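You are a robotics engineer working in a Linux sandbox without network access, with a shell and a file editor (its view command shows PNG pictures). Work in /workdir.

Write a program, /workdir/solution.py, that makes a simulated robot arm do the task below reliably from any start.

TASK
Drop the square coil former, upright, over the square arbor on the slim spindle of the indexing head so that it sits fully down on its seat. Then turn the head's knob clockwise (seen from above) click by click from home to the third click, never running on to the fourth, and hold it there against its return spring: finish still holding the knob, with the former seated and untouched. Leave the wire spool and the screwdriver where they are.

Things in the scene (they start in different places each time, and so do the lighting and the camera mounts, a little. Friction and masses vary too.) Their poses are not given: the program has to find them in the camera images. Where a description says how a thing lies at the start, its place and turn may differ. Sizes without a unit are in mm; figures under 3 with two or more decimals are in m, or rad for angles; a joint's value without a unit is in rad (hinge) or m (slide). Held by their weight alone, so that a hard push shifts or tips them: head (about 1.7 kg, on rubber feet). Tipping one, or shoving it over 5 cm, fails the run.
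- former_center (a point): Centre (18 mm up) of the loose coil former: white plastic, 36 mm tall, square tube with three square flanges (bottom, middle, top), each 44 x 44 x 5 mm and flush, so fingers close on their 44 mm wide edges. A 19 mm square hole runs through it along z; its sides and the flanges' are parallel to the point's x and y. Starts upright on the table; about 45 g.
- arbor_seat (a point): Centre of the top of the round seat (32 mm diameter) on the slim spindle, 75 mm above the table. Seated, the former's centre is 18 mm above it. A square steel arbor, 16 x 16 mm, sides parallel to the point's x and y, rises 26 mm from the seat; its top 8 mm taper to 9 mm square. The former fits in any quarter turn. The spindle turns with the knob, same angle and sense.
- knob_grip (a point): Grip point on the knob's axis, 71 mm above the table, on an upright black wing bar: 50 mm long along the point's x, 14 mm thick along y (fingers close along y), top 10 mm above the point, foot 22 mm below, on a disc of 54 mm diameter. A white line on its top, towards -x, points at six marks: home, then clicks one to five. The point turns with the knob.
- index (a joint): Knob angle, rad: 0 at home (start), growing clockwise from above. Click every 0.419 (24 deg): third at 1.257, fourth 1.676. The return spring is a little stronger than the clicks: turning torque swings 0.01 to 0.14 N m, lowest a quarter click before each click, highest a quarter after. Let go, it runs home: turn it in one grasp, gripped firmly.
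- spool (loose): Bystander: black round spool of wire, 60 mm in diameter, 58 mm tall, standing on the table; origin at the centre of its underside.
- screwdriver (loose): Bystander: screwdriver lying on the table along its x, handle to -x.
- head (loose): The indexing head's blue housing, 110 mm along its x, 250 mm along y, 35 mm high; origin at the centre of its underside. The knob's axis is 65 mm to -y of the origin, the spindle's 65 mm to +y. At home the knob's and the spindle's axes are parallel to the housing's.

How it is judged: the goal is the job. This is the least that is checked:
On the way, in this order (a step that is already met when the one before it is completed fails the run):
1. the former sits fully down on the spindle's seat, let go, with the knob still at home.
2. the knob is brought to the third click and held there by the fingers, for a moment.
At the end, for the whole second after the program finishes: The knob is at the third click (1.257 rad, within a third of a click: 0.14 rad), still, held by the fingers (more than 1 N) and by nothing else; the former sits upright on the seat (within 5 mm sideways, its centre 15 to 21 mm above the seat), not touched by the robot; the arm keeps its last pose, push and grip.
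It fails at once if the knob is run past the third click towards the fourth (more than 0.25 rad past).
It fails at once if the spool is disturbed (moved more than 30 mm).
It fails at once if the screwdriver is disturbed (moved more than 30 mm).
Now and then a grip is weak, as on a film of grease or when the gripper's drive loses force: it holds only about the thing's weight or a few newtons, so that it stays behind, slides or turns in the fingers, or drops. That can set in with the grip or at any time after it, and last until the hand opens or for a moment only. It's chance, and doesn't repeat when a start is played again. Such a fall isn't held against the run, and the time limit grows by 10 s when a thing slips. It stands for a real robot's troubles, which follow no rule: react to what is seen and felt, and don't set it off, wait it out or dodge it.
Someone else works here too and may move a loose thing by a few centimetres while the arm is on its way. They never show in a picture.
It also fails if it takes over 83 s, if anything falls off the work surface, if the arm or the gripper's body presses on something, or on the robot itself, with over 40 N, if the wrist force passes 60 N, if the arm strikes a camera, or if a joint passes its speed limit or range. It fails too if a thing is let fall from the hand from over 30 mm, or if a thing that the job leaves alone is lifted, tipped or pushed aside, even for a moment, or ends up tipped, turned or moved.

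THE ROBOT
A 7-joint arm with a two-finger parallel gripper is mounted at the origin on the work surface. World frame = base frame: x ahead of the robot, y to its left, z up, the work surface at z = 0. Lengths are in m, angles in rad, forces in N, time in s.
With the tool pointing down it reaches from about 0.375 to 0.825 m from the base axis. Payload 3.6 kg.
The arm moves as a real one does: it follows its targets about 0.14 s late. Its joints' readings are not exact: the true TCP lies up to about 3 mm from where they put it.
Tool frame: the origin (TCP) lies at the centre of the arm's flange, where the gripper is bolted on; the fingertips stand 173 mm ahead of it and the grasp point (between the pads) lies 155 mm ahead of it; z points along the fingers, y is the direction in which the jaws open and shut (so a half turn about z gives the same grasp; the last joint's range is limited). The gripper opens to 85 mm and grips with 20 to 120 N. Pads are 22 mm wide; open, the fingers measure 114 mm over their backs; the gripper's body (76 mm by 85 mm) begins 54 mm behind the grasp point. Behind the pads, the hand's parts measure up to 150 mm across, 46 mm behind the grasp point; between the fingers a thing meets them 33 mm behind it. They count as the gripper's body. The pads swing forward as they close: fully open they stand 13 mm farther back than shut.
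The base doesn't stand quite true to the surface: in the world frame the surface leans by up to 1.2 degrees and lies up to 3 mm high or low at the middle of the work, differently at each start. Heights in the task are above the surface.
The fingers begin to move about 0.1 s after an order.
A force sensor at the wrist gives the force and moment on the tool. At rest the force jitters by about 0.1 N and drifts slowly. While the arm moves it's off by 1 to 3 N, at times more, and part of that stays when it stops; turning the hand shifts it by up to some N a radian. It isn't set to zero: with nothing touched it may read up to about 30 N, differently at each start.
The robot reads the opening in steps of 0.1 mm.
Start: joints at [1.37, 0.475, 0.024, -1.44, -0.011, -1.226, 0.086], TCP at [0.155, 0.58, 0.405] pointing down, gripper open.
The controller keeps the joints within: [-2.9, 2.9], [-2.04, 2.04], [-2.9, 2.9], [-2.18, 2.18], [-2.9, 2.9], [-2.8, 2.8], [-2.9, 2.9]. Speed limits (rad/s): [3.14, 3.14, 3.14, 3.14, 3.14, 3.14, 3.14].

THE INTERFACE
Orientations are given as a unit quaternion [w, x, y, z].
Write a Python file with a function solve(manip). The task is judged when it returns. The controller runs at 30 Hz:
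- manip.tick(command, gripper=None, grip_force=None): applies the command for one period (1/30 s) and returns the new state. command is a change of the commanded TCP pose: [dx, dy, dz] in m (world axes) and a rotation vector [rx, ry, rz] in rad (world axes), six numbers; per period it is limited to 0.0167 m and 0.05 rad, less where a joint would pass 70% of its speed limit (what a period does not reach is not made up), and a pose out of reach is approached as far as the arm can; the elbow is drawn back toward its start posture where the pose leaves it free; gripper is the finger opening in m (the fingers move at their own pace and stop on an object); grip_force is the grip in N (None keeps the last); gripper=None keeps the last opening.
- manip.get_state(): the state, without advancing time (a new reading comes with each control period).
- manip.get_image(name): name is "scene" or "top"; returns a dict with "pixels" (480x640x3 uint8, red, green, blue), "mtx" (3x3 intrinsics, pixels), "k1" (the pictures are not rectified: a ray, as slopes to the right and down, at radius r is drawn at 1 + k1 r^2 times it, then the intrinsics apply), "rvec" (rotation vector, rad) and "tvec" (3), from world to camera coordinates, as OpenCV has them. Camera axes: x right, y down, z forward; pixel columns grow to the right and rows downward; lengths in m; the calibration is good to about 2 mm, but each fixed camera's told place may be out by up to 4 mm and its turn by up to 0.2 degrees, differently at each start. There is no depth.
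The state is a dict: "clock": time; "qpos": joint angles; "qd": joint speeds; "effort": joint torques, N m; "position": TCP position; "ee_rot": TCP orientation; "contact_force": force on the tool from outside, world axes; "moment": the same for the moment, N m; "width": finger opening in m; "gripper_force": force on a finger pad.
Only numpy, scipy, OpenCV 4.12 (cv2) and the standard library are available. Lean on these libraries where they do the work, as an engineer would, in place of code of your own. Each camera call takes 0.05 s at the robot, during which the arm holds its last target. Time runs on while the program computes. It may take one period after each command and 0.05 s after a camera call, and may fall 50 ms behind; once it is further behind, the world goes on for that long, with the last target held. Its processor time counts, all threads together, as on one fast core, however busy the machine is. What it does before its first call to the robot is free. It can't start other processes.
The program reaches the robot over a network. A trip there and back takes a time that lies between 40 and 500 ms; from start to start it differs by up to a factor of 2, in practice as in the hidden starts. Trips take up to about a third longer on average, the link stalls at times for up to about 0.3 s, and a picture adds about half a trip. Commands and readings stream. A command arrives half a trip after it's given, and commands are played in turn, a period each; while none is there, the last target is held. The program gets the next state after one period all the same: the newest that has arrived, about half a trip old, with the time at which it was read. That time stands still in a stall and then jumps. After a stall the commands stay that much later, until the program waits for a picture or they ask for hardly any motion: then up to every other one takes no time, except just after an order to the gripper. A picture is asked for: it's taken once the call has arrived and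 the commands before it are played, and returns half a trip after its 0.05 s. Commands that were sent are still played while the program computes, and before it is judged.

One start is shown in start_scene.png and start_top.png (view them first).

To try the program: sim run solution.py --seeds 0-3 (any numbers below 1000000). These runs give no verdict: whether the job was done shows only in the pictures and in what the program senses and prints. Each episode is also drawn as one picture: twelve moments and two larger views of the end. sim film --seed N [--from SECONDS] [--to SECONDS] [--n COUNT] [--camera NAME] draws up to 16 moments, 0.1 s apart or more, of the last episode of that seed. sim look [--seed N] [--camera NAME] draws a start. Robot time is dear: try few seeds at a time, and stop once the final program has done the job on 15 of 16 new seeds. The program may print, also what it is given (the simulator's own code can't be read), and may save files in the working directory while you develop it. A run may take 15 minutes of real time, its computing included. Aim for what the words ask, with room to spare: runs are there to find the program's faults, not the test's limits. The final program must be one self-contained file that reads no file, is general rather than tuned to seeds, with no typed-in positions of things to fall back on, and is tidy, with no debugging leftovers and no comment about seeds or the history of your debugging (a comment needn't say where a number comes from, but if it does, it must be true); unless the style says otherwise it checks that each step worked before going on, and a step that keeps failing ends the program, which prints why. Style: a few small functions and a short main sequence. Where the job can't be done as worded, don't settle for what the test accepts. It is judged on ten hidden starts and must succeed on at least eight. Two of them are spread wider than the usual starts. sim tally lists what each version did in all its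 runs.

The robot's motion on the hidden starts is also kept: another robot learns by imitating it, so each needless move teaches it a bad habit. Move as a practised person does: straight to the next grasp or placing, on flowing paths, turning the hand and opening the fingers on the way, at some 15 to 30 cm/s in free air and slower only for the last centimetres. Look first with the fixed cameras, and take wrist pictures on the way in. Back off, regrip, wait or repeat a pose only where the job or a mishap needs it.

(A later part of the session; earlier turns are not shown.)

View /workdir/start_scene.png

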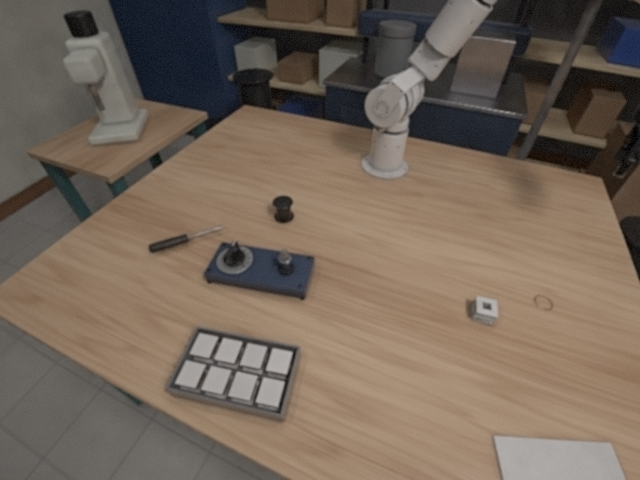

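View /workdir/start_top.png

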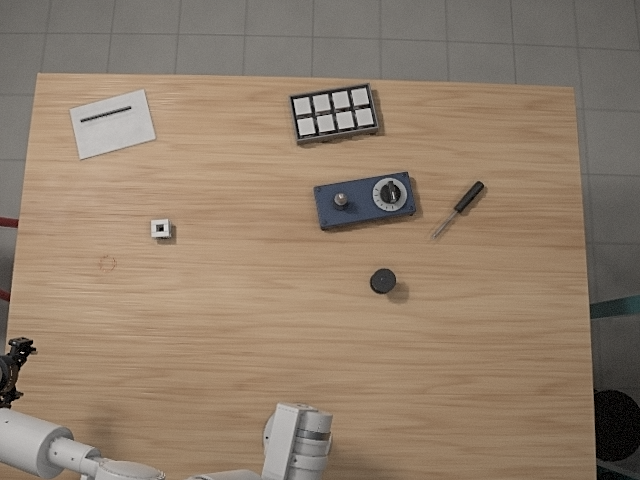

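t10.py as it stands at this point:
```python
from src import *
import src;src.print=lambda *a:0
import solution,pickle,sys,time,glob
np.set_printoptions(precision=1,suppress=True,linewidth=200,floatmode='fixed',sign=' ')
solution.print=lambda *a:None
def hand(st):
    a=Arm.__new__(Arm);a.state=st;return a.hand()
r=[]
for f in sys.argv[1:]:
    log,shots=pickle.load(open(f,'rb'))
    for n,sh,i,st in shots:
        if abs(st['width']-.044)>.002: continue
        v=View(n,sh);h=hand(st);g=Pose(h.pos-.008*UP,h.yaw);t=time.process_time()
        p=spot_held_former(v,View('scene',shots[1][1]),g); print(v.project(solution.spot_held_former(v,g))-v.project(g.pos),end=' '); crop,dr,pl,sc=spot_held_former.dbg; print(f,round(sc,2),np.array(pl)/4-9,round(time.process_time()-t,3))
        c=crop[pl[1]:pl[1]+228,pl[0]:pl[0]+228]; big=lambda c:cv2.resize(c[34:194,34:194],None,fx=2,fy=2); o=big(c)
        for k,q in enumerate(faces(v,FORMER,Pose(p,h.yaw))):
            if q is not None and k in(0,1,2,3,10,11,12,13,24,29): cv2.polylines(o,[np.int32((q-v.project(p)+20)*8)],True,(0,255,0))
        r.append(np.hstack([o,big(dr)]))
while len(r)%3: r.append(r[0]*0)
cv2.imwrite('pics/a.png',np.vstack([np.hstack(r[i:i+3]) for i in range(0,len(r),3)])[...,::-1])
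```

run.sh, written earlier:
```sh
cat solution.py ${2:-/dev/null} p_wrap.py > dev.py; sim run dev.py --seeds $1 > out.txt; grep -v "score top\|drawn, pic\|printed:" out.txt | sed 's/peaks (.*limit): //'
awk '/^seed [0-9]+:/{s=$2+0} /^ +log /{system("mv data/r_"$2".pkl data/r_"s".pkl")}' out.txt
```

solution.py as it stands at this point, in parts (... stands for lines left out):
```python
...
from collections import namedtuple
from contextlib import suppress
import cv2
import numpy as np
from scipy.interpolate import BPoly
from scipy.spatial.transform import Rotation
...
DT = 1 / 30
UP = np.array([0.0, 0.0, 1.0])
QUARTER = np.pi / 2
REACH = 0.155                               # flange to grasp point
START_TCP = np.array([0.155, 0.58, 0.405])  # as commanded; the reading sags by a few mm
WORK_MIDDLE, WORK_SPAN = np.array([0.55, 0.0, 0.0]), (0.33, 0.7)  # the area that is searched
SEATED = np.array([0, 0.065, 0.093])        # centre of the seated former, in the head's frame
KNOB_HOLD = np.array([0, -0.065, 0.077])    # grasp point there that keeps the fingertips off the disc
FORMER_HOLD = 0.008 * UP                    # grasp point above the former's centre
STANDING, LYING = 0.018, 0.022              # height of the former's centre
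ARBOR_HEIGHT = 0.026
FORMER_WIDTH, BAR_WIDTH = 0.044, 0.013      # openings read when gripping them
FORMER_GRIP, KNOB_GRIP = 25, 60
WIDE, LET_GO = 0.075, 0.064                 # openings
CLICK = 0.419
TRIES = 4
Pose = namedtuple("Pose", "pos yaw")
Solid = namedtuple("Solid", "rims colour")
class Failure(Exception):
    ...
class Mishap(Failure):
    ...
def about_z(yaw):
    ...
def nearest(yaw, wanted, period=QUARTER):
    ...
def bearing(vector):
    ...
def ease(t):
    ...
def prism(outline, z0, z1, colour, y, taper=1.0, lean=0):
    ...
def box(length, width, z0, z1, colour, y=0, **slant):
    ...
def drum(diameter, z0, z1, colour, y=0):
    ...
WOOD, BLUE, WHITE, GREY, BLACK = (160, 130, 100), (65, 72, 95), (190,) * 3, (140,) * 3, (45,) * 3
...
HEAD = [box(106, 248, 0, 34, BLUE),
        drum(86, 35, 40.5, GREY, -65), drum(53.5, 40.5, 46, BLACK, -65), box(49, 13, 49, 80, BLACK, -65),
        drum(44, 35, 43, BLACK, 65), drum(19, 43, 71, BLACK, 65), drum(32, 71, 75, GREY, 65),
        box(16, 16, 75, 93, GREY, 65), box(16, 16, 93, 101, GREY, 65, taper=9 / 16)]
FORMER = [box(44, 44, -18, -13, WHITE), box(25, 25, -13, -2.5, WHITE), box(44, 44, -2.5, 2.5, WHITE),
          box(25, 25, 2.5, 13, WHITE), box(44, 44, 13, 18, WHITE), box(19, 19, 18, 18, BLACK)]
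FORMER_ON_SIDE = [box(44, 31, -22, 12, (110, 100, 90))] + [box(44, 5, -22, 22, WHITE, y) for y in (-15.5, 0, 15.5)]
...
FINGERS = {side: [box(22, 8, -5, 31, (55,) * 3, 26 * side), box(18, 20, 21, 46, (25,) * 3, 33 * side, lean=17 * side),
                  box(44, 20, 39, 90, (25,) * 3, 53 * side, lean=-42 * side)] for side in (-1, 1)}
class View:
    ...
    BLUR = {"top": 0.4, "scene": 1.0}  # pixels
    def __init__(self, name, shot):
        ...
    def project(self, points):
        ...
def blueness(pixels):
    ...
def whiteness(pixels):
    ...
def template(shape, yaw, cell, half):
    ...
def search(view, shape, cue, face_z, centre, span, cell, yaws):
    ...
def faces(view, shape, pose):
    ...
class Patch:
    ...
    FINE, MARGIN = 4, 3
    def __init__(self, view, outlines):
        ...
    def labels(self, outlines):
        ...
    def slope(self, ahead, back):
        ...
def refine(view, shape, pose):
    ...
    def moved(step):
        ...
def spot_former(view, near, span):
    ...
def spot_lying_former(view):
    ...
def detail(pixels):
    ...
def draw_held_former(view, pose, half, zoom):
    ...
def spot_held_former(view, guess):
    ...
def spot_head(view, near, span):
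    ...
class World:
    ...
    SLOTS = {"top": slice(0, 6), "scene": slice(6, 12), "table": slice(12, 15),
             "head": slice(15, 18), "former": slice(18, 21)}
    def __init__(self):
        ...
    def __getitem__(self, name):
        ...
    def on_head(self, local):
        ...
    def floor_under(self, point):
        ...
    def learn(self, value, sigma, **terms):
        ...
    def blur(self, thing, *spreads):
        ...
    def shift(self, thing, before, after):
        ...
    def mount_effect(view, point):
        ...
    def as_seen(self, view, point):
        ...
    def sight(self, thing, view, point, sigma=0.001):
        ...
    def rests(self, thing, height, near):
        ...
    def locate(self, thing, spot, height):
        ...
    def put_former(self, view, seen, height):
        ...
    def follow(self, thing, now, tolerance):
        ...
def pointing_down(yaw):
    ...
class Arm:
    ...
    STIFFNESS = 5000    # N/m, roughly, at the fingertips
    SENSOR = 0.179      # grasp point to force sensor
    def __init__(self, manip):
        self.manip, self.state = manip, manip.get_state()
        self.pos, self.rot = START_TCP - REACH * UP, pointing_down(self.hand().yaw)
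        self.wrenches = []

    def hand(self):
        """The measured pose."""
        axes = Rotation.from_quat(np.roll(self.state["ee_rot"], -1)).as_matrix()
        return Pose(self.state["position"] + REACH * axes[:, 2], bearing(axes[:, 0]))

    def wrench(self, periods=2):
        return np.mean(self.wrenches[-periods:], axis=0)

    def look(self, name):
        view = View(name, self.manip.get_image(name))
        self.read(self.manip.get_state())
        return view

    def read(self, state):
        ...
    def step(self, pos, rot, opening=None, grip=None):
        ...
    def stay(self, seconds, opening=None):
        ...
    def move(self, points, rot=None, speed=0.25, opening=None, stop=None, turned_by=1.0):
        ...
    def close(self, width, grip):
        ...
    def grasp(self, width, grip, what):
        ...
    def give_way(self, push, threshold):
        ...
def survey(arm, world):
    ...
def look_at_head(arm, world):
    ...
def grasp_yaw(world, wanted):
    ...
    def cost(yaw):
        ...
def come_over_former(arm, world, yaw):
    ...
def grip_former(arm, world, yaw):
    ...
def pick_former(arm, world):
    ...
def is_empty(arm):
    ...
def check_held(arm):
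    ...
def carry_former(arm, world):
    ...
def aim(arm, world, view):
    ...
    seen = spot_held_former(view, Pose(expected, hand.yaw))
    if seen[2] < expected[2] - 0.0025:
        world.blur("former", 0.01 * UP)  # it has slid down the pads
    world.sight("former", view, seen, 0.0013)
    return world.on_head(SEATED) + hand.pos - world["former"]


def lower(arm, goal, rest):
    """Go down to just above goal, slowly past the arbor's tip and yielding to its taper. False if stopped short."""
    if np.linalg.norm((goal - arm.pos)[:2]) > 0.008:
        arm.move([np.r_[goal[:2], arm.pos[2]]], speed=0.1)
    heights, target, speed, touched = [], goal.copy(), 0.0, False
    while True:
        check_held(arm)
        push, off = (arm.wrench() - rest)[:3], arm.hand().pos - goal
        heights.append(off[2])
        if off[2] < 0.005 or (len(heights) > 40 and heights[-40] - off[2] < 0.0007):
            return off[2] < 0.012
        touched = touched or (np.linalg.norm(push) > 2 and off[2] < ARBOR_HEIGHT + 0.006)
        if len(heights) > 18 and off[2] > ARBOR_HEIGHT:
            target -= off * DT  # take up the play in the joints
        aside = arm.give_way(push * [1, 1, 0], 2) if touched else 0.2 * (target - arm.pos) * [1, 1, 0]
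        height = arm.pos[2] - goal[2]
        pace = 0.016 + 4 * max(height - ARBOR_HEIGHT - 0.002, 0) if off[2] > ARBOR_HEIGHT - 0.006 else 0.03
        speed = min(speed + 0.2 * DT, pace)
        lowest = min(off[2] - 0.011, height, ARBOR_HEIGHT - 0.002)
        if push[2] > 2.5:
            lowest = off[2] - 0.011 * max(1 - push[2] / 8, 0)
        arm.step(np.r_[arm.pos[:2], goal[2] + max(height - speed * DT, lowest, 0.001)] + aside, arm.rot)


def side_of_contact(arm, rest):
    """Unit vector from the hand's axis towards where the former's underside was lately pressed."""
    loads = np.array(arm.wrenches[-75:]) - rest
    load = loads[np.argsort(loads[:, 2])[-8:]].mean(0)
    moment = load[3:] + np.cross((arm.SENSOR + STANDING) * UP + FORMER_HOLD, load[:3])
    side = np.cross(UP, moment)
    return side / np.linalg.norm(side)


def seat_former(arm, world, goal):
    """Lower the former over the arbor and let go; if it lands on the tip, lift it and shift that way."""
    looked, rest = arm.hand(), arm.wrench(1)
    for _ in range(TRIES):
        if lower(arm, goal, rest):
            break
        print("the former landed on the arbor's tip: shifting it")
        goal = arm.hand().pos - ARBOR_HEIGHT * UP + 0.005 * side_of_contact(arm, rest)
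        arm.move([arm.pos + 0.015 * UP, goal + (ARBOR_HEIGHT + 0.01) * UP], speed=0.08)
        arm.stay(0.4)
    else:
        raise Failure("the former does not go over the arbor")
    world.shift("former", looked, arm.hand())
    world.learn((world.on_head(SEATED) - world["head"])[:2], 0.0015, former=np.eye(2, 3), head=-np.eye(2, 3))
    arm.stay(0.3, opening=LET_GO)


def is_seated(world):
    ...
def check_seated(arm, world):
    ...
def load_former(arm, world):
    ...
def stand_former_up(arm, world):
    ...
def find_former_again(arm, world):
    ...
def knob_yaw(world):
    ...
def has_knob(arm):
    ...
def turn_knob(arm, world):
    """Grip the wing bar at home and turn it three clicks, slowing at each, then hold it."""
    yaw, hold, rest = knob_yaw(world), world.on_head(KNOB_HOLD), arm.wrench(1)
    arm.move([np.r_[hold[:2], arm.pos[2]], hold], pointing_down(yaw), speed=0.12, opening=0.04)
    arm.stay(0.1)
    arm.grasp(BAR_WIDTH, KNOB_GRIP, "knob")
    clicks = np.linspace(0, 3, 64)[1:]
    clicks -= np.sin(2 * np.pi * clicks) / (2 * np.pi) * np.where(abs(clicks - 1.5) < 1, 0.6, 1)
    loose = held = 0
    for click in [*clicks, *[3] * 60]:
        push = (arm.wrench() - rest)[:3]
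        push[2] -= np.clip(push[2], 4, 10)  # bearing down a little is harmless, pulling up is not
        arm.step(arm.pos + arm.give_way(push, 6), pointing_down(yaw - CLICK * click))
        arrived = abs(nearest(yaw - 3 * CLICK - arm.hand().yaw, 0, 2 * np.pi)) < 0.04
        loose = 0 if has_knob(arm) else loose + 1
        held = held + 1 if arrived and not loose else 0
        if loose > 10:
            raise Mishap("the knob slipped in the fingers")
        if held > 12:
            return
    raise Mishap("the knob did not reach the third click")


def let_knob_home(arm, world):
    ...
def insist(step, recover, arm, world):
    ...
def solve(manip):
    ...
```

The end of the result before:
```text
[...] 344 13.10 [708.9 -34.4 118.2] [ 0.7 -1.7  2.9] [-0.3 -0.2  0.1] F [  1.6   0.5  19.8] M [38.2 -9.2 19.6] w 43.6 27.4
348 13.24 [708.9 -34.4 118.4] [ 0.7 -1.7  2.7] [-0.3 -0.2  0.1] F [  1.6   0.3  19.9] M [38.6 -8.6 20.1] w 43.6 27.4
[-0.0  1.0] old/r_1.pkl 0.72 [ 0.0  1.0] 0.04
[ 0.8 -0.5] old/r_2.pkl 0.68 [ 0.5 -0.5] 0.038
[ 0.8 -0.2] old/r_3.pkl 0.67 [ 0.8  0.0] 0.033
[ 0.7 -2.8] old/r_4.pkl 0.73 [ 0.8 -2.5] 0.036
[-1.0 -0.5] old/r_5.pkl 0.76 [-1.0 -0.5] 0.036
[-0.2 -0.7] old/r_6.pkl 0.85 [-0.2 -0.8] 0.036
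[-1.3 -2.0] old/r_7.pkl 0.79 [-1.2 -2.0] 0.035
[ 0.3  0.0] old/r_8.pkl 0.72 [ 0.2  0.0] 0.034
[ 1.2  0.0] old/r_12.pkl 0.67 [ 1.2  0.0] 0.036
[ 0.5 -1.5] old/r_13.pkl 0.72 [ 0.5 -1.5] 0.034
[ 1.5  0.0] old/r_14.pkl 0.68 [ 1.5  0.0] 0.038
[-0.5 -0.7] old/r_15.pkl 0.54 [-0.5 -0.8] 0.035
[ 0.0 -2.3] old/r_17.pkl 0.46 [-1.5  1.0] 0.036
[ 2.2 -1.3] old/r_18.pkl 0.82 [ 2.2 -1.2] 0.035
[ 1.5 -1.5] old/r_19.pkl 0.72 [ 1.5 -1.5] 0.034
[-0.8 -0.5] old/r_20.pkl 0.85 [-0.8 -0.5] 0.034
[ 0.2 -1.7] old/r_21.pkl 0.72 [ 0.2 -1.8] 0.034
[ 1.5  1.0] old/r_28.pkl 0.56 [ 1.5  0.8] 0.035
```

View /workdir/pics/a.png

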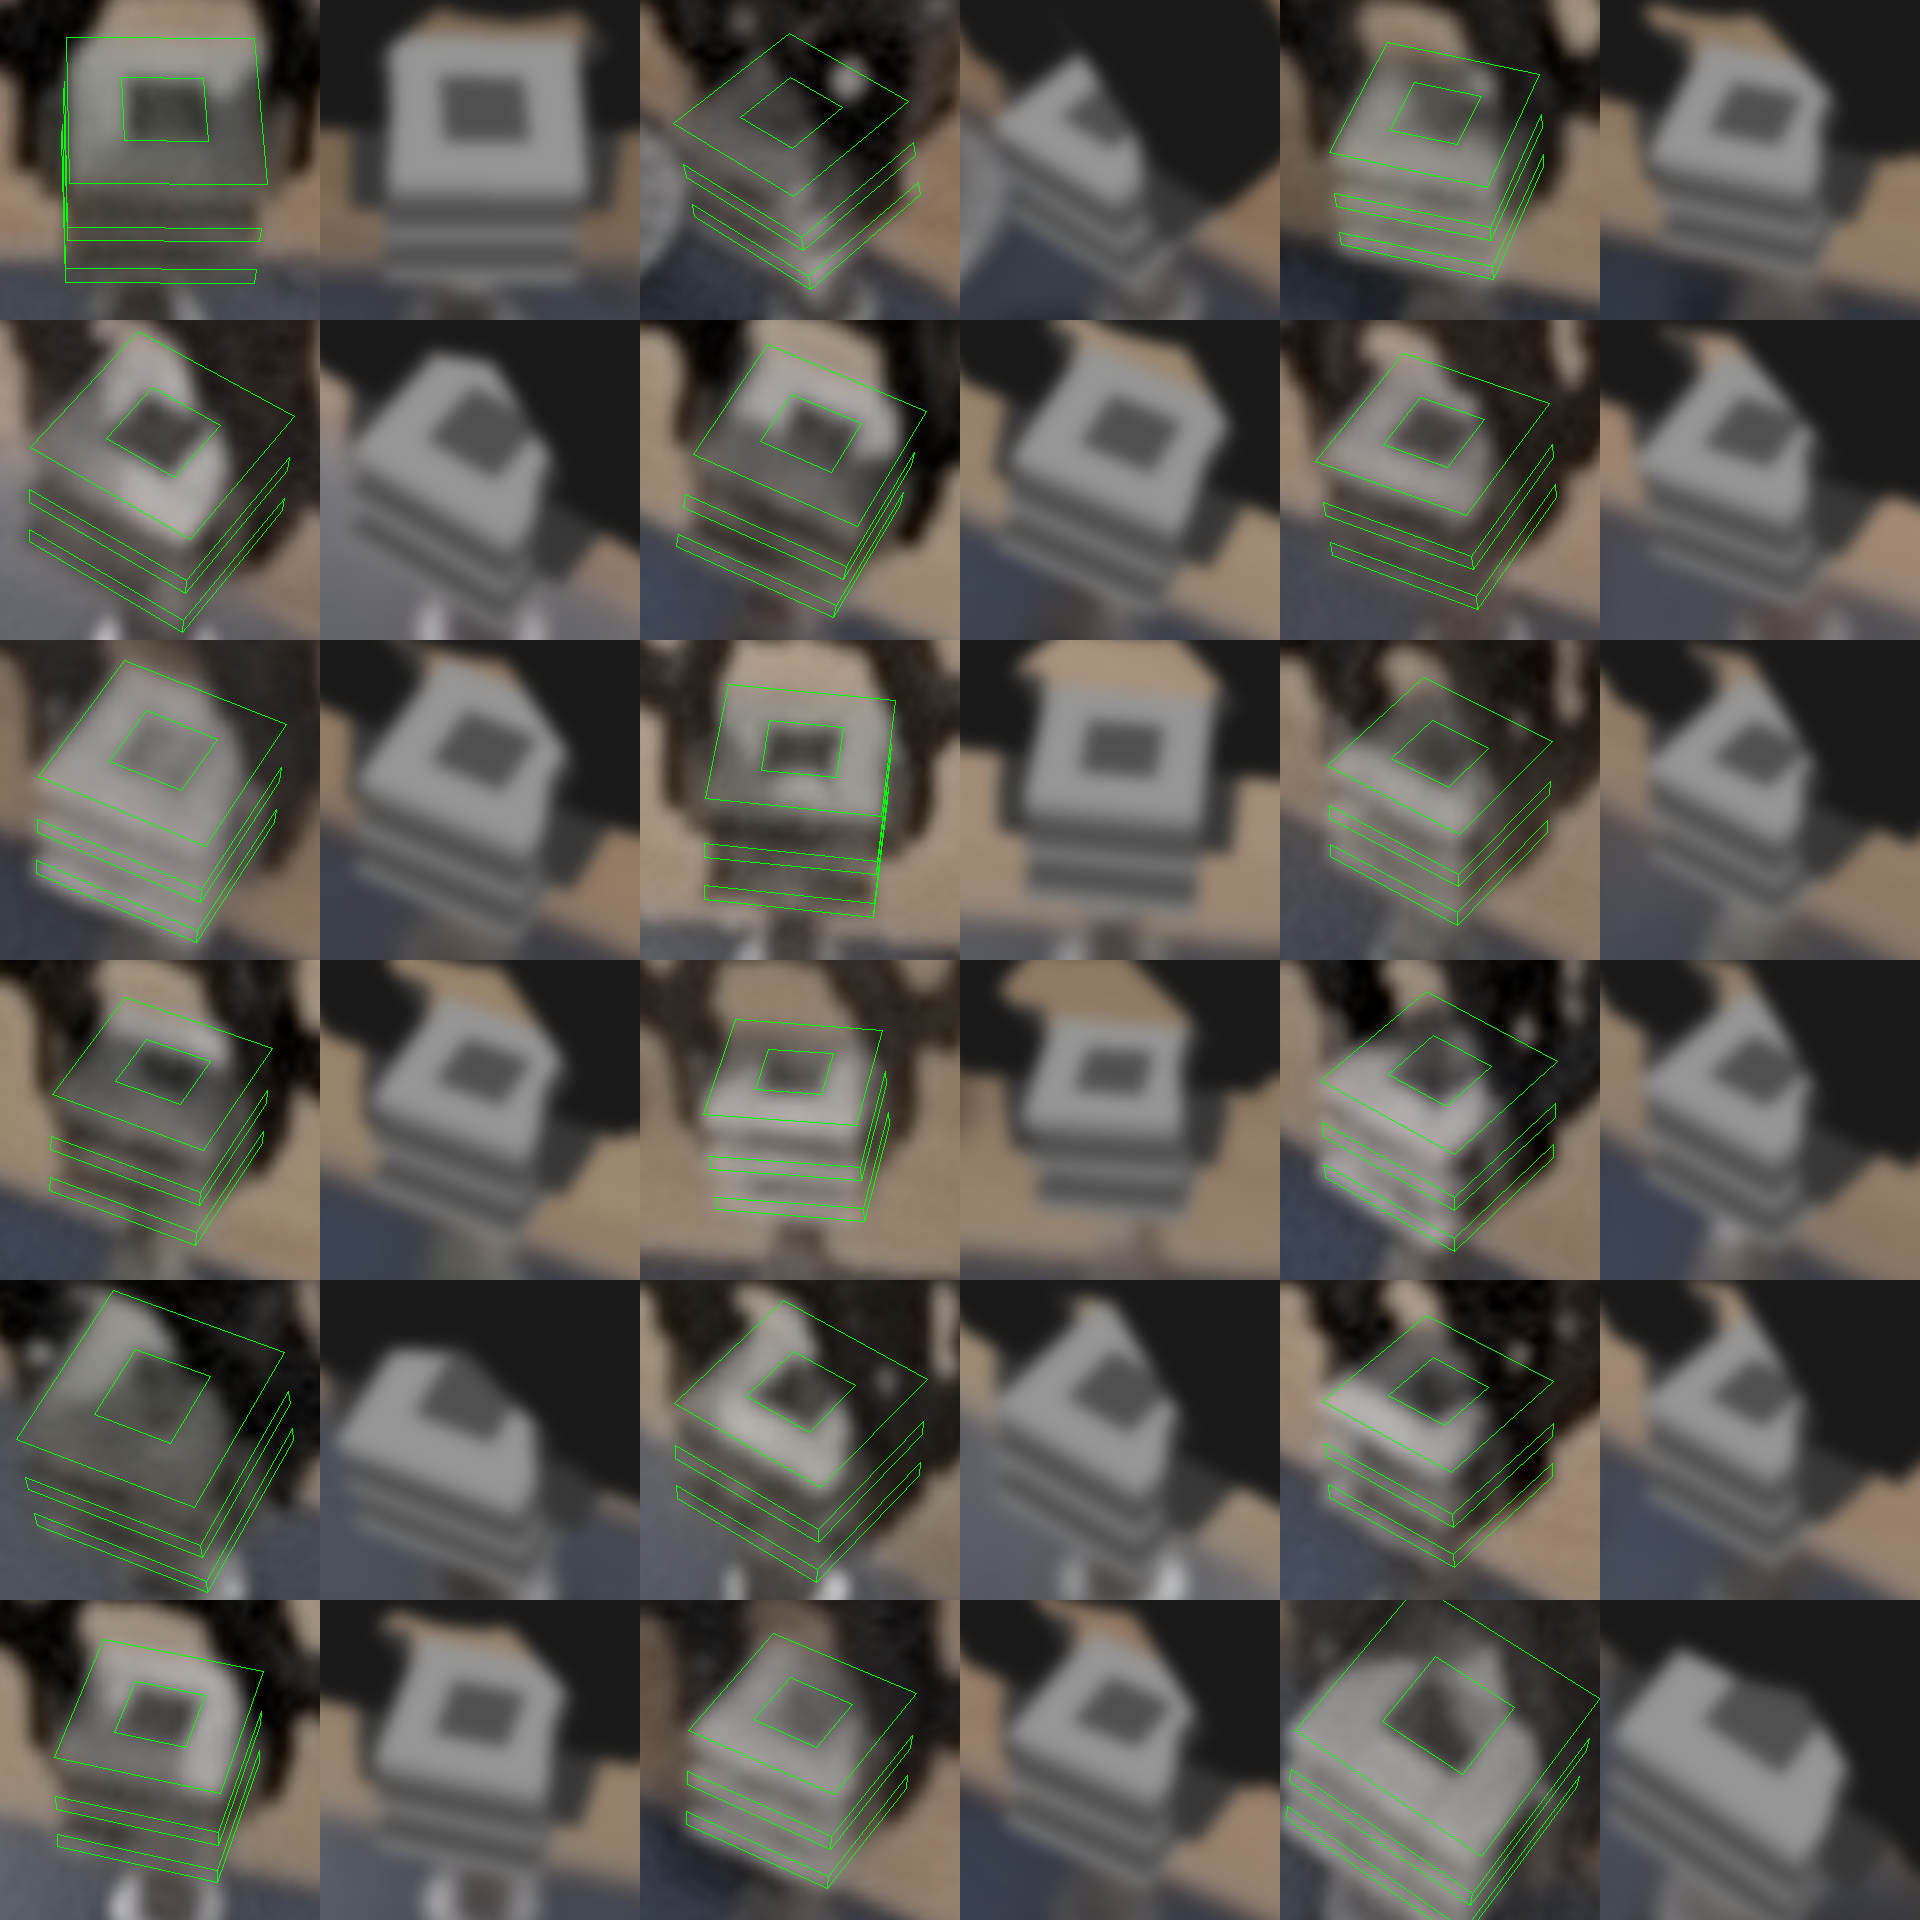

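```bash
cd /workdir; for d in 50 58 64; do sed -i "s/PALM = \[drum([0-9]*/PALM = [drum($d/" src.py; python3 t10.py old/r_{1,4,17,28}.pkl; done; python3 - <<'E'
import re
s=open('src.py').read()
def rep(a,b):
    global s
    assert a in s,a
    s=s.replace(a,b)
rep("drum(64, 86","drum(58, 86")
rep("        self.wrenches = []\n","        self.tare()\n")
rep('''    def wrench(self, periods=2):
        return np.mean(self.wrenches[-periods:], axis=0)
''','''    def tare(self):
        """Take the next half second's readings as the force sensor's zero."""
        self.wrenches = []
        self.read(self.state)

    def loads(self, periods):
        """The latest forces and moments, a row each."""
        return np.array(self.wrenches[-periods:]) - np.mean(self.wrenches[:15], axis=0)

    def push(self):
        return self.loads(2).mean(0)[:3]
''')
rep("(arm.wrench() - rest)[:3]","arm.push()"); rep("arm.wrench() - rest","arm.push()")
rep("goal, rest)","goal)"); rep("side_of_contact(arm, rest)","side_of_contact(arm)")
rep("np.array(arm.wrenches[-75:]) - rest","arm.loads(60)"); rep("np.argsort(loads[:, 2])[-8:]","np.argsort(loads[:, 2])[-25:]")
rep("    looked, rest = arm.hand(), arm.wrench(1)\n","    looked = arm.hand()\n    arm.tare()\n")
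rep("    yaw, hold, rest = knob_yaw(world), world.on_head(KNOB_HOLD), arm.wrench(1)\n","    yaw, hold = knob_yaw(world), world.on_head(KNOB_HOLD)\n    arm.tare()\n")
rep("TRIES = 4","TRIES = 5")
open('src.py','w').write(s)
E
bash run.sh 17 | grep -v "former score"; cat > x_fault.py <<'E'

_aim=aim
def aim(arm,world,view):
    e=np.array([.009,0,0])*(1 if world.yaw['head']>0 else -1); print('INJECT',e*1e3); return _aim(arm,world,view)+e
E
bash run.sh 22-23 x_fault.py | grep -v "former score"; awk 'length>120' solution.py; sed -n '355,$p' solution.py
```

```text
[-0.0  1.0] old/r_1.pkl 0.7 [ 0.0  1.0] 0.036
[ 0.7 -2.8] old/r_4.pkl 0.79 [ 0.8 -2.8] 0.037
[ 0.0 -2.3] old/r_17.pkl 0.58 [ 0.0 -2.0] 0.034
[ 1.5  1.0] old/r_28.pkl 0.45 [ 1.5  1.0] 0.036
[-0.0  1.0] old/r_1.pkl 0.71 [ 0.0  1.0] 0.04
[ 0.7 -2.8] old/r_4.pkl 0.79 [ 0.8 -2.8] 0.039
[ 0.0 -2.3] old/r_17.pkl 0.59 [ 0.2 -2.5] 0.034
[ 1.5  1.0] old/r_28.pkl 0.5 [ 1.2  1.2] 0.035
[-0.0  1.0] old/r_1.pkl 0.71 [ 0.0  1.0] 0.038
[ 0.7 -2.8] old/r_4.pkl 0.76 [ 0.8 -2.8] 0.036
[ 0.0 -2.3] old/r_17.pkl 0.55 [ 0.2 -2.8] 0.033
[ 1.5  1.0] old/r_28.pkl 0.57 [ 1.2  1.0] 0.034
seed 17: ran (20.14 s, 0.49 s of it while the program computed)
  {'wrist_N': 22.41, 'joint_speed': 0.25}
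    [ -0.4468  -3.5267   5.2168 701.572  -93.9431  -1.6339 547.6844 230.8039  18.9021] {'head': -0.0927520989249899, 'former': 1.3356164671500146}
    follow former [ 0.1343 -0.2025  0.    ] -0.011469161508744774
    held score 0.57 [ 1.5 -2.5]
    aim [-4.0257  1.5598  3.1132]
    lower 10.0 73 [ 0.615  -0.4822 25.4603] [-0.8603  1.1196 20.2754] True
    the former landed on the arbor's tip: shifting it
    contact [-1.0598  1.3717 21.2009  0.2127  0.3385 -0.0113] [-5.7186 -3.231   0.    ]
    lower 12.7 56 [-1.6716  0.0509  4.9831] [-1.9418  0.442   0.714 ] True
    seated [-0.0484 -1.2699  0.    ]
    knob 0.012825 64.60081100463867 1.2546545067744517 [ 0.4775  1.0734 21.3682] [0.126  0.2136 1.7836]
    done: the former is seated and the knob is held at the third click
    log 96496
1 run
seed 22: ran (24.78 s, 0.44 s of it while the program computed)
  {'wrist_N': 26.4, 'joint_speed': 0.34}
    [ -0.4433   0.36    -3.2819 620.8551 -50.9217  -0.2545 491.8812 402.8541  16.1536] {'head': 0.10315498092902342, 'former': 0.8023898600403718}
    follow former [0.109 0.478 0.   ] -0.020860700537960408
    INJECT [9. 0. 0.]
    held score 0.75 [ 0.5  -0.75]
    aim [-1.3981  0.5228  1.0539]
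    lower 11.3 72 [ 0.633  -0.2728 25.6846] [ 1.1694  0.1403 19.1919] True
    the former landed on the arbor's tip: shifting it
    contact [-0.8994  0.2424 21.9414 -0.0178  0.4559 -0.0178] [-12.3733  -3.0755   0.    ]
    lower 14.3 66 [ 1.083  -0.3564 25.5081] [ 0.8553  0.2339 21.3845] True
    the former landed on the arbor's tip: shifting it
    contact [-1.2101  0.3954 23.1723  0.0344  0.432  -0.006 ] [-7.939  -2.0147  0.    ]
    lower 17.1 56 [-0.6179 -0.1199  4.4624] [-2.5161 -0.5222  0.7556] True
    seated [0.867 0.607 0.   ]
    knob 0.01269 64.65053200721741 1.2578497560530804 [-1.8223  1.212  23.1721] [0.1992 0.0759 1.9745]
    done: the former is seated and the knob is held at the third click
    log 309084
seed 23: ran (20.58 s, 0.54 s of it while the program computed)
  {'wrist_N': 23.77, 'joint_speed': 0.24}; upsets: ['former was moved 27 mm at 2.6 s']
    [  0.5191   1.0328  -6.2607 625.6637 -65.917    1.2801 621.9871 244.0118  16.9464] {'head': -0.273076510151071, 'former': 0.20604025017112437}
    follow former [21.5531 16.7106  0.    ] 0.0028073800269449167
    INJECT [-9. -0. -0.]
    held score 0.57 [ 1.25 -0.75]
    aim [-1.8568  1.8185  1.039 ]
    lower 10.2 72 [ 0.6711 -0.3789 26.823 ] [-0.8703  0.2672 17.2123] True
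    the former landed on the arbor's tip: shifting it
    contact [-1.8007  0.5905 19.5251  0.1591  0.0956  0.0124] [14.011  1.948 -0.   ]
    lower 13.0 57 [0.8825 0.8313 2.8944] [1.8719 0.4566 0.7046] True
    seated [-1.7176 -0.5393  0.    ]
    knob 0.012825 64.34666633605957 1.2506377647154665 [-4.0053  2.8399 21.2042] [-0.5017  0.4189  1.603 ]
    done: the former is seated and the knob is held at the third click
    log 336952
2 run
    def put_former(self, view, seen, height):
        """Place the former afresh from one picture and its height above the table."""
        self.blur("former", *np.eye(3))
        self.sight("former", view, seen.pos)
        self.rests("former", height, seen.pos)
        self.yaw["former"] = seen.yaw
        self.in_scene["former"] = Pose(self.as_seen(self.scene, self["former"]), seen.yaw)

    def follow(self, thing, now, tolerance):
        """Go along with a move that the scene camera shows."""
        before = self.in_scene[thing]
        now = Pose(now.pos, nearest(now.yaw, before.yaw))
        if np.linalg.norm(now.pos - before.pos) > tolerance or abs(now.yaw - before.yaw) > 0.1:
            self.shift(thing, Pose(self[thing], before.yaw), Pose(self[thing] + now.pos - before.pos, now.yaw))
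            self.blur(thing, *0.001 * np.eye(3))
            self.in_scene[thing] = now


# ---------------------------------------------------------------- the arm

def pointing_down(yaw):
    return Rotation.from_euler("xz", [np.pi, yaw])


class Arm:
    """Commands and readings in terms of the grasp point."""

    STIFFNESS = 5000    # N/m, roughly, at the fingertips
    SENSOR = 0.179      # grasp point to force sensor

    def __init__(self, manip):
        self.manip, self.state = manip, manip.get_state()
        self.pos, self.rot = START_TCP - REACH * UP, pointing_down(self.hand().yaw)
        self.tare()

    def hand(self):
        """The measured pose."""
        axes = Rotation.from_quat(np.roll(self.state["ee_rot"], -1)).as_matrix()
        return Pose(self.state["position"] + REACH * axes[:, 2], bearing(axes[:, 0]))

    def tare(self):
        """Take the next half second's readings as the force sensor's zero."""
        self.wrenches = []
        self.read(self.state)

    def loads(self, periods):
        """The latest forces and moments, a row each."""
        return np.array(self.wrenches[-periods:]) - np.mean(self.wrenches[:15], axis=0)

    def push(self):
        return self.loads(2).mean(0)[:3]

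    def look(self, name):
        view = View(name, self.manip.get_image(name))
        self.read(self.manip.get_state())
        return view

    def read(self, state):
        self.state = state
        self.wrenches.append(np.r_[state["contact_force"], state["moment"]])

    def step(self, pos, rot, opening=None, grip=None):
        shift = pos - self.pos - (rot.apply(REACH * UP) - self.rot.apply(REACH * UP))
        self.read(self.manip.tick(np.r_[shift, (rot * self.rot.inv()).as_rotvec()], opening, grip))
        self.pos, self.rot = pos, rot

    def stay(self, seconds, opening=None):
        for i in range(round(seconds / DT)):
            self.step(self.pos, self.rot, None if i else opening)

    def move(self, points, rot=None, speed=0.25, opening=None, stop=None, turned_by=1.0):
        """Follow the Bezier curve with these control points, turning and setting the fingers on the way.

        The turn is over after the share turned_by of the time. Brakes early once stop(arm) is true."""
        curve = BPoly(np.array([self.pos, *points])[:, None], [0, 1])(np.linspace(0, 1, 100))
        along = np.r_[0, np.cumsum(np.linalg.norm(np.diff(curve, axis=0), axis=1))]
        start = self.rot
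        turn = np.zeros(3) if rot is None else (rot * start.inv()).as_rotvec()
        duration = 0.3 + max(along[-1] / speed, np.linalg.norm(turn) / (0.9 * turned_by))
        done, pace = 0.0, 1.0
        while done < 1 and pace > 0:
            done = min(done + pace * DT / duration, 1)
            pos = np.array([np.interp(ease(done) * along[-1], along, axis) for axis in curve.T])
            self.step(pos, Rotation.from_rotvec(ease(min(done / turned_by, 1)) * turn) * start, opening)
            opening = None
            if pace < 1 or (stop and stop(self)):
                pace -= 0.125

    def close(self, width, grip):
        """Close the fingers until they come to rest at about this width, or below it."""
        widths = {}
        self.step(self.pos, self.rot, 0.0, grip)
        for _ in range(60):
            self.step(self.pos, self.rot)
            widths[self.state["clock"]] = self.state["width"]
            last = list(widths.values())[-3:]
            if len(last) == 3 and last[0] < width + 0.003 and np.ptp(last) < 0.0004:
                return

    def grasp(self, width, grip, what):
        """Close on a thing of this width, and again if the grip is felt to be weak."""
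        for _ in range(TRIES):
            self.close(width, grip)
            if abs(self.state["width"] - width) > 0.003:
                raise Mishap(f"the fingers did not close squarely on the {what}")
            if self.state["gripper_force"] > grip / 4:
                return
            print(f"weak grip on the {what}: gripping again")
            self.stay(0.7, opening=width + 0.025)
        raise Failure(f"the grip on the {what} stays weak")

    def give_way(self, push, threshold):
        """A step towards where the push would be gone, reckoned from the place read with it, as both come late."""
        size = np.linalg.norm(push)
        if size < threshold:
            return np.zeros(3)
        ahead = push @ (self.hand().pos - self.pos) / size + (size - threshold / 2) / self.STIFFNESS
        return push / size * np.clip(ahead, 0.001 * DT, 0.01 * DT)


# ---------------------------------------------------------------- loading the former

def survey(arm, world):
    world.top, world.scene = arm.look("top"), arm.look("scene")
    world.locate("head", spot_head, 0.0)
    world.locate("former", spot_former, STANDING)


def look_at_head(arm, world):
    view = arm.look("scene")
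    world.follow("head", spot_head(view, world.in_scene["head"].pos, 0.07), 0.006)
    return view


def grasp_yaw(world, wanted):
    """The quarter turn of the former, near wanted, that leaves room for both open fingers."""
    footprint = np.array([(x, side * y, 0) for x in (-0.018, 0, 0.018) for y in (0.045, 0.06) for side in (-1, 1)])

    def cost(yaw):
        points = world["former"] + footprint @ about_z(yaw).T
        if world.floor_under(world["former"]):
            posts = np.array([world.on_head(SEATED), world.on_head(KNOB_HOLD)])
            blocked = np.linalg.norm((points[:, None] - posts)[..., :2], axis=2) < 0.03
        else:
            points = points[np.linalg.norm(points - world.in_top["former"].pos, axis=1) > 0.042]
            cols, rows = np.int32(world.top.project(points)).clip(0, (639, 479)).T
            blocked = blueness(world.top.pixels[None, rows, cols]) > -0.06  # anything but bare wood
        return abs(yaw - wanted) + 1.5 * blocked.sum()

    return min(nearest(world.yaw["former"], wanted) + QUARTER * np.array([-1, 0, 1]), key=cost)


def come_over_former(arm, world, yaw):
    hover = world["former"] + 0.09 * UP
    arm.move([np.r_[hover[:2], max(hover[2], (hover[2] + arm.pos[2]) / 2)], hover], pointing_down(yaw), opening=WIDE)


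def grip_former(arm, world, yaw):
    hold = world["former"] + FORMER_HOLD
    arm.move([hold + 0.08 * UP, hold + 0.07 * UP, hold], pointing_down(yaw), speed=0.15, turned_by=0.5)
    arm.stay(0.1)
    arm.grasp(FORMER_WIDTH, FORMER_GRIP, "former")
    hand = arm.hand()
    jaws = about_z(hand.yaw)[:, 1]
    world.blur("former", 0.1 * jaws)
    world.learn(jaws @ hand.pos, 0.0005, former=jaws)  # the jaws have centred it


def pick_former(arm, world):
    """Come in with the gap between the fingers towards the scene camera, look again, and grip."""
    yaw = grasp_yaw(world, bearing(world.scene.eye - world["former"]) / 2)
    come_over_former(arm, world, yaw)
    world.follow("former", spot_former(arm.look("scene"), world.in_scene["former"].pos, 0.08), 0.003)
    grip_former(arm, world, grasp_yaw(world, yaw))


def is_empty(arm):
    return arm.state["width"] < FORMER_WIDTH - 0.006


def check_held(arm):
    if is_empty(arm):
        raise Mishap("the former slipped out of the fingers")


def carry_former(arm, world):
    """Bring the former over the arbor. Returns a picture of it there."""
    taken = arm.hand()
    hover = world.on_head(SEATED) + FORMER_HOLD + (ARBOR_HEIGHT + 0.02) * UP
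    lift = [np.r_[arm.pos[:2], hover[2] + 0.02]] * (3 if world.floor_under(taken.pos) else 1)
    arm.move([*lift, hover + 0.02 * UP, hover], pointing_down(nearest(world.yaw["head"], 0.1)), stop=is_empty)
    check_held(arm)
    arm.stay(0.17)
    view = look_at_head(arm, world)
    check_held(arm)
    world.shift("former", taken, arm.hand())
    world.blur("former", *0.0013 * np.eye(3))
    return view


def aim(arm, world, view):
    """The grasp point at which the former, as the picture shows it in the fingers, will be seated."""
    hand = arm.hand()
    expected = world.as_seen(view, world["former"])
    seen = spot_held_former(view, world.scene, Pose(expected, hand.yaw))
    if seen[2] < expected[2] - 0.0025:
        world.blur("former", 0.01 * UP)  # it has slid down the pads
    world.sight("former", view, seen, 0.0013)
    return world.on_head(SEATED) + hand.pos - world["former"]


def lower(arm, goal):
    """Go down to just above goal, slowly past the arbor's tip and yielding to its taper. False if stopped short."""
    if np.linalg.norm((goal - arm.pos)[:2]) > 0.008:
        arm.move([np.r_[goal[:2], arm.pos[2]]], speed=0.1)
    heights, target, speed, touched = [], goal.copy(), 0.0, False
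    while True:
        check_held(arm)
        push, off = arm.push(), arm.hand().pos - goal
        heights.append(off[2])
        if off[2] < 0.005 or (len(heights) > 40 and heights[-40] - off[2] < 0.0007):
            return off[2] < 0.012
        touched = touched or (np.linalg.norm(push) > 2 and off[2] < ARBOR_HEIGHT + 0.006)
        if len(heights) > 18 and off[2] > ARBOR_HEIGHT:
            target -= off * DT  # take up the play in the joints
        aside = arm.give_way(push * [1, 1, 0], 2) if touched else 0.2 * (target - arm.pos) * [1, 1, 0]
        height = arm.pos[2] - goal[2]
        pace = 0.016 + 4 * max(height - ARBOR_HEIGHT - 0.002, 0) if off[2] > ARBOR_HEIGHT - 0.006 else 0.03
        speed = min(speed + 0.2 * DT, pace)
        lowest = min(off[2] - 0.011, height, ARBOR_HEIGHT - 0.002)
        if push[2] > 2.5:
            lowest = off[2] - 0.011 * max(1 - push[2] / 8, 0)
        arm.step(np.r_[arm.pos[:2], goal[2] + max(height - speed * DT, lowest, 0.001)] + aside, arm.rot)


def side_of_contact(arm):
    """Unit vector from the hand's axis towards where the former's underside was lately pressed."""
    loads = arm.loads(60)
    load = loads[np.argsort(loads[:, 2])[-25:]].mean(0)
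    moment = load[3:] + np.cross((arm.SENSOR + STANDING) * UP + FORMER_HOLD, load[:3])
    side = np.cross(UP, moment)
    return side / np.linalg.norm(side)


def seat_former(arm, world, goal):
    """Lower the former over the arbor and let go; if it lands on the tip, lift it and shift that way."""
    looked = arm.hand()
    arm.tare()
    for _ in range(TRIES):
        if lower(arm, goal):
            break
        print("the former landed on the arbor's tip: shifting it")
        goal = arm.hand().pos - ARBOR_HEIGHT * UP + 0.005 * side_of_contact(arm)
        arm.move([arm.pos + 0.015 * UP, goal + (ARBOR_HEIGHT + 0.01) * UP], speed=0.08)
        arm.stay(0.4)
    else:
        raise Failure("the former does not go over the arbor")
    world.shift("former", looked, arm.hand())
    world.learn((world.on_head(SEATED) - world["head"])[:2], 0.0015, former=np.eye(2, 3), head=-np.eye(2, 3))
    arm.stay(0.3, opening=LET_GO)


def is_seated(world):
    return np.linalg.norm(world["former"] - world.on_head(SEATED)) < 0.007


def check_seated(arm, world):
    view = look_at_head(arm, world)
    expected = world.as_seen(view, world.on_head(SEATED))
    if np.linalg.norm(spot_former(view, expected, 0.03).pos - expected) > 0.009:
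        raise Mishap("the former is not down on the seat")


def load_former(arm, world):
    """Put the former on the seat. Ends with the open hand above the knob, from where the seat can be seen."""
    if not is_seated(world):
        pick_former(arm, world)
        view = carry_former(arm, world)
        seat_former(arm, world, aim(arm, world, view))
    hold = world.on_head(KNOB_HOLD)
    arm.move([arm.pos + 0.06 * UP] * 2 + [hold + 0.07 * UP, hold + 0.04 * UP], pointing_down(knob_yaw(world)), 0.2)
    check_seated(arm, world)


# ---------------------------------------------------------------- after losing the former

def stand_former_up(arm, world):
    """Take the lying former to where it last stood and set it down tilted so far that it settles upright."""
    stood, seen = world.in_top["former"].pos, spot_lying_former(world.top)
    world.put_former(world.top, seen, LYING + world.floor_under(seen.pos))
    yaw = nearest(seen.yaw + QUARTER, bearing(stood), np.pi)
    come_over_former(arm, world, yaw)
    grip_former(arm, world, yaw)
    yaw = nearest(bearing(stood) + QUARTER, yaw, np.pi)
    world.put_former(world.top, Pose(stood, yaw), STANDING)
    outward = about_z(bearing(stood))[:, 0]
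    tilt = Rotation.from_rotvec(1.1 * outward * np.sign(np.cross(outward, world["head"])[2]))  # away from the head
    release = world["former"] + 0.012 * UP + tilt.apply(FORMER_HOLD)
    arm.move([arm.pos + 0.13 * UP, release + 0.13 * UP, release + 0.05 * UP, release], tilt * pointing_down(yaw),
             speed=0.12, stop=is_empty)
    arm.stay(0.4)
    check_held(arm)
    arm.stay(0.5, opening=WIDE)
    arm.move([arm.pos + 0.09 * UP], speed=0.15)


def find_former_again(arm, world):
    """Look for it from where the hand is; if that leaves doubt, clear the view and use both cameras."""
    if arm.pos[2] < 0.13:
        arm.stay(0.3, opening=WIDE)
        arm.move([np.r_[arm.pos[:2], 0.15]])
    with suppress(Mishap):
        view = arm.look("scene")
        seen = spot_former(view, np.r_[world.in_scene["former"].pos[:2], STANDING], 0.3)
        if np.linalg.norm(seen.pos - world["head"]) > 0.2:
            world.put_former(view, seen, STANDING)
            return
    arm.move([arm.pos + 0.1 * UP, START_TCP - REACH * UP], pointing_down(bearing(START_TCP) / 2), opening=WIDE)
    try:
        survey(arm, world)
    except Mishap:
        stand_former_up(arm, world)


# ---------------------------------------------------------------- turning the knob

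def knob_yaw(world):
    return nearest(world.yaw["head"], 1.5 * CLICK, np.pi)


def has_knob(arm):
    """The bar lies flat between the pads, so the knob is turned just as far as the hand."""
    return abs(arm.state["width"] - BAR_WIDTH) < 0.0015 and arm.state["gripper_force"] > KNOB_GRIP / 4


def turn_knob(arm, world):
    """Grip the wing bar at home and turn it three clicks, slowing at each, then hold it."""
    yaw, hold = knob_yaw(world), world.on_head(KNOB_HOLD)
    arm.tare()
    arm.move([np.r_[hold[:2], arm.pos[2]], hold], pointing_down(yaw), speed=0.12, opening=0.04)
    arm.stay(0.1)
    arm.grasp(BAR_WIDTH, KNOB_GRIP, "knob")
    clicks = np.linspace(0, 3, 64)[1:]
    clicks -= np.sin(2 * np.pi * clicks) / (2 * np.pi) * np.where(abs(clicks - 1.5) < 1, 0.6, 1)
    loose = held = 0
    for click in [*clicks, *[3] * 60]:
        push = arm.push()
        push[2] -= np.clip(push[2], 4, 10)  # bearing down a little is harmless, pulling up is not
        arm.step(arm.pos + arm.give_way(push, 6), pointing_down(yaw - CLICK * click))
        arrived = abs(nearest(yaw - 3 * CLICK - arm.hand().yaw, 0, 2 * np.pi)) < 0.04
        loose = 0 if has_knob(arm) else loose + 1
        held = held + 1 if arrived and not loose else 0
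        if loose > 10:
            raise Mishap("the knob slipped in the fingers")
        if held > 12:
            return
    raise Mishap("the knob did not reach the third click")


def let_knob_home(arm, world):
    arm.stay(0.3, opening=LET_GO)
    arm.move([arm.pos + 0.04 * UP], pointing_down(knob_yaw(world)), speed=0.12)
    look_at_head(arm, world)


# ---------------------------------------------------------------- the job

def insist(step, recover, arm, world):
    for attempt in range(TRIES):
        try:
            if attempt:
                recover(arm, world)
            return step(arm, world)
        except Mishap as mishap:
            print(mishap)
    raise Failure(f"{step.__name__} failed {TRIES} times")


def solve(manip):
    arm, world = Arm(manip), World()
    try:
        survey(arm, world)
        insist(load_former, find_former_again, arm, world)
        insist(turn_knob, let_knob_home, arm, world)
        print("done: the former is seated and the knob is held at the third click")
    except Failure as failure:
        print("stopped:", failure)
```

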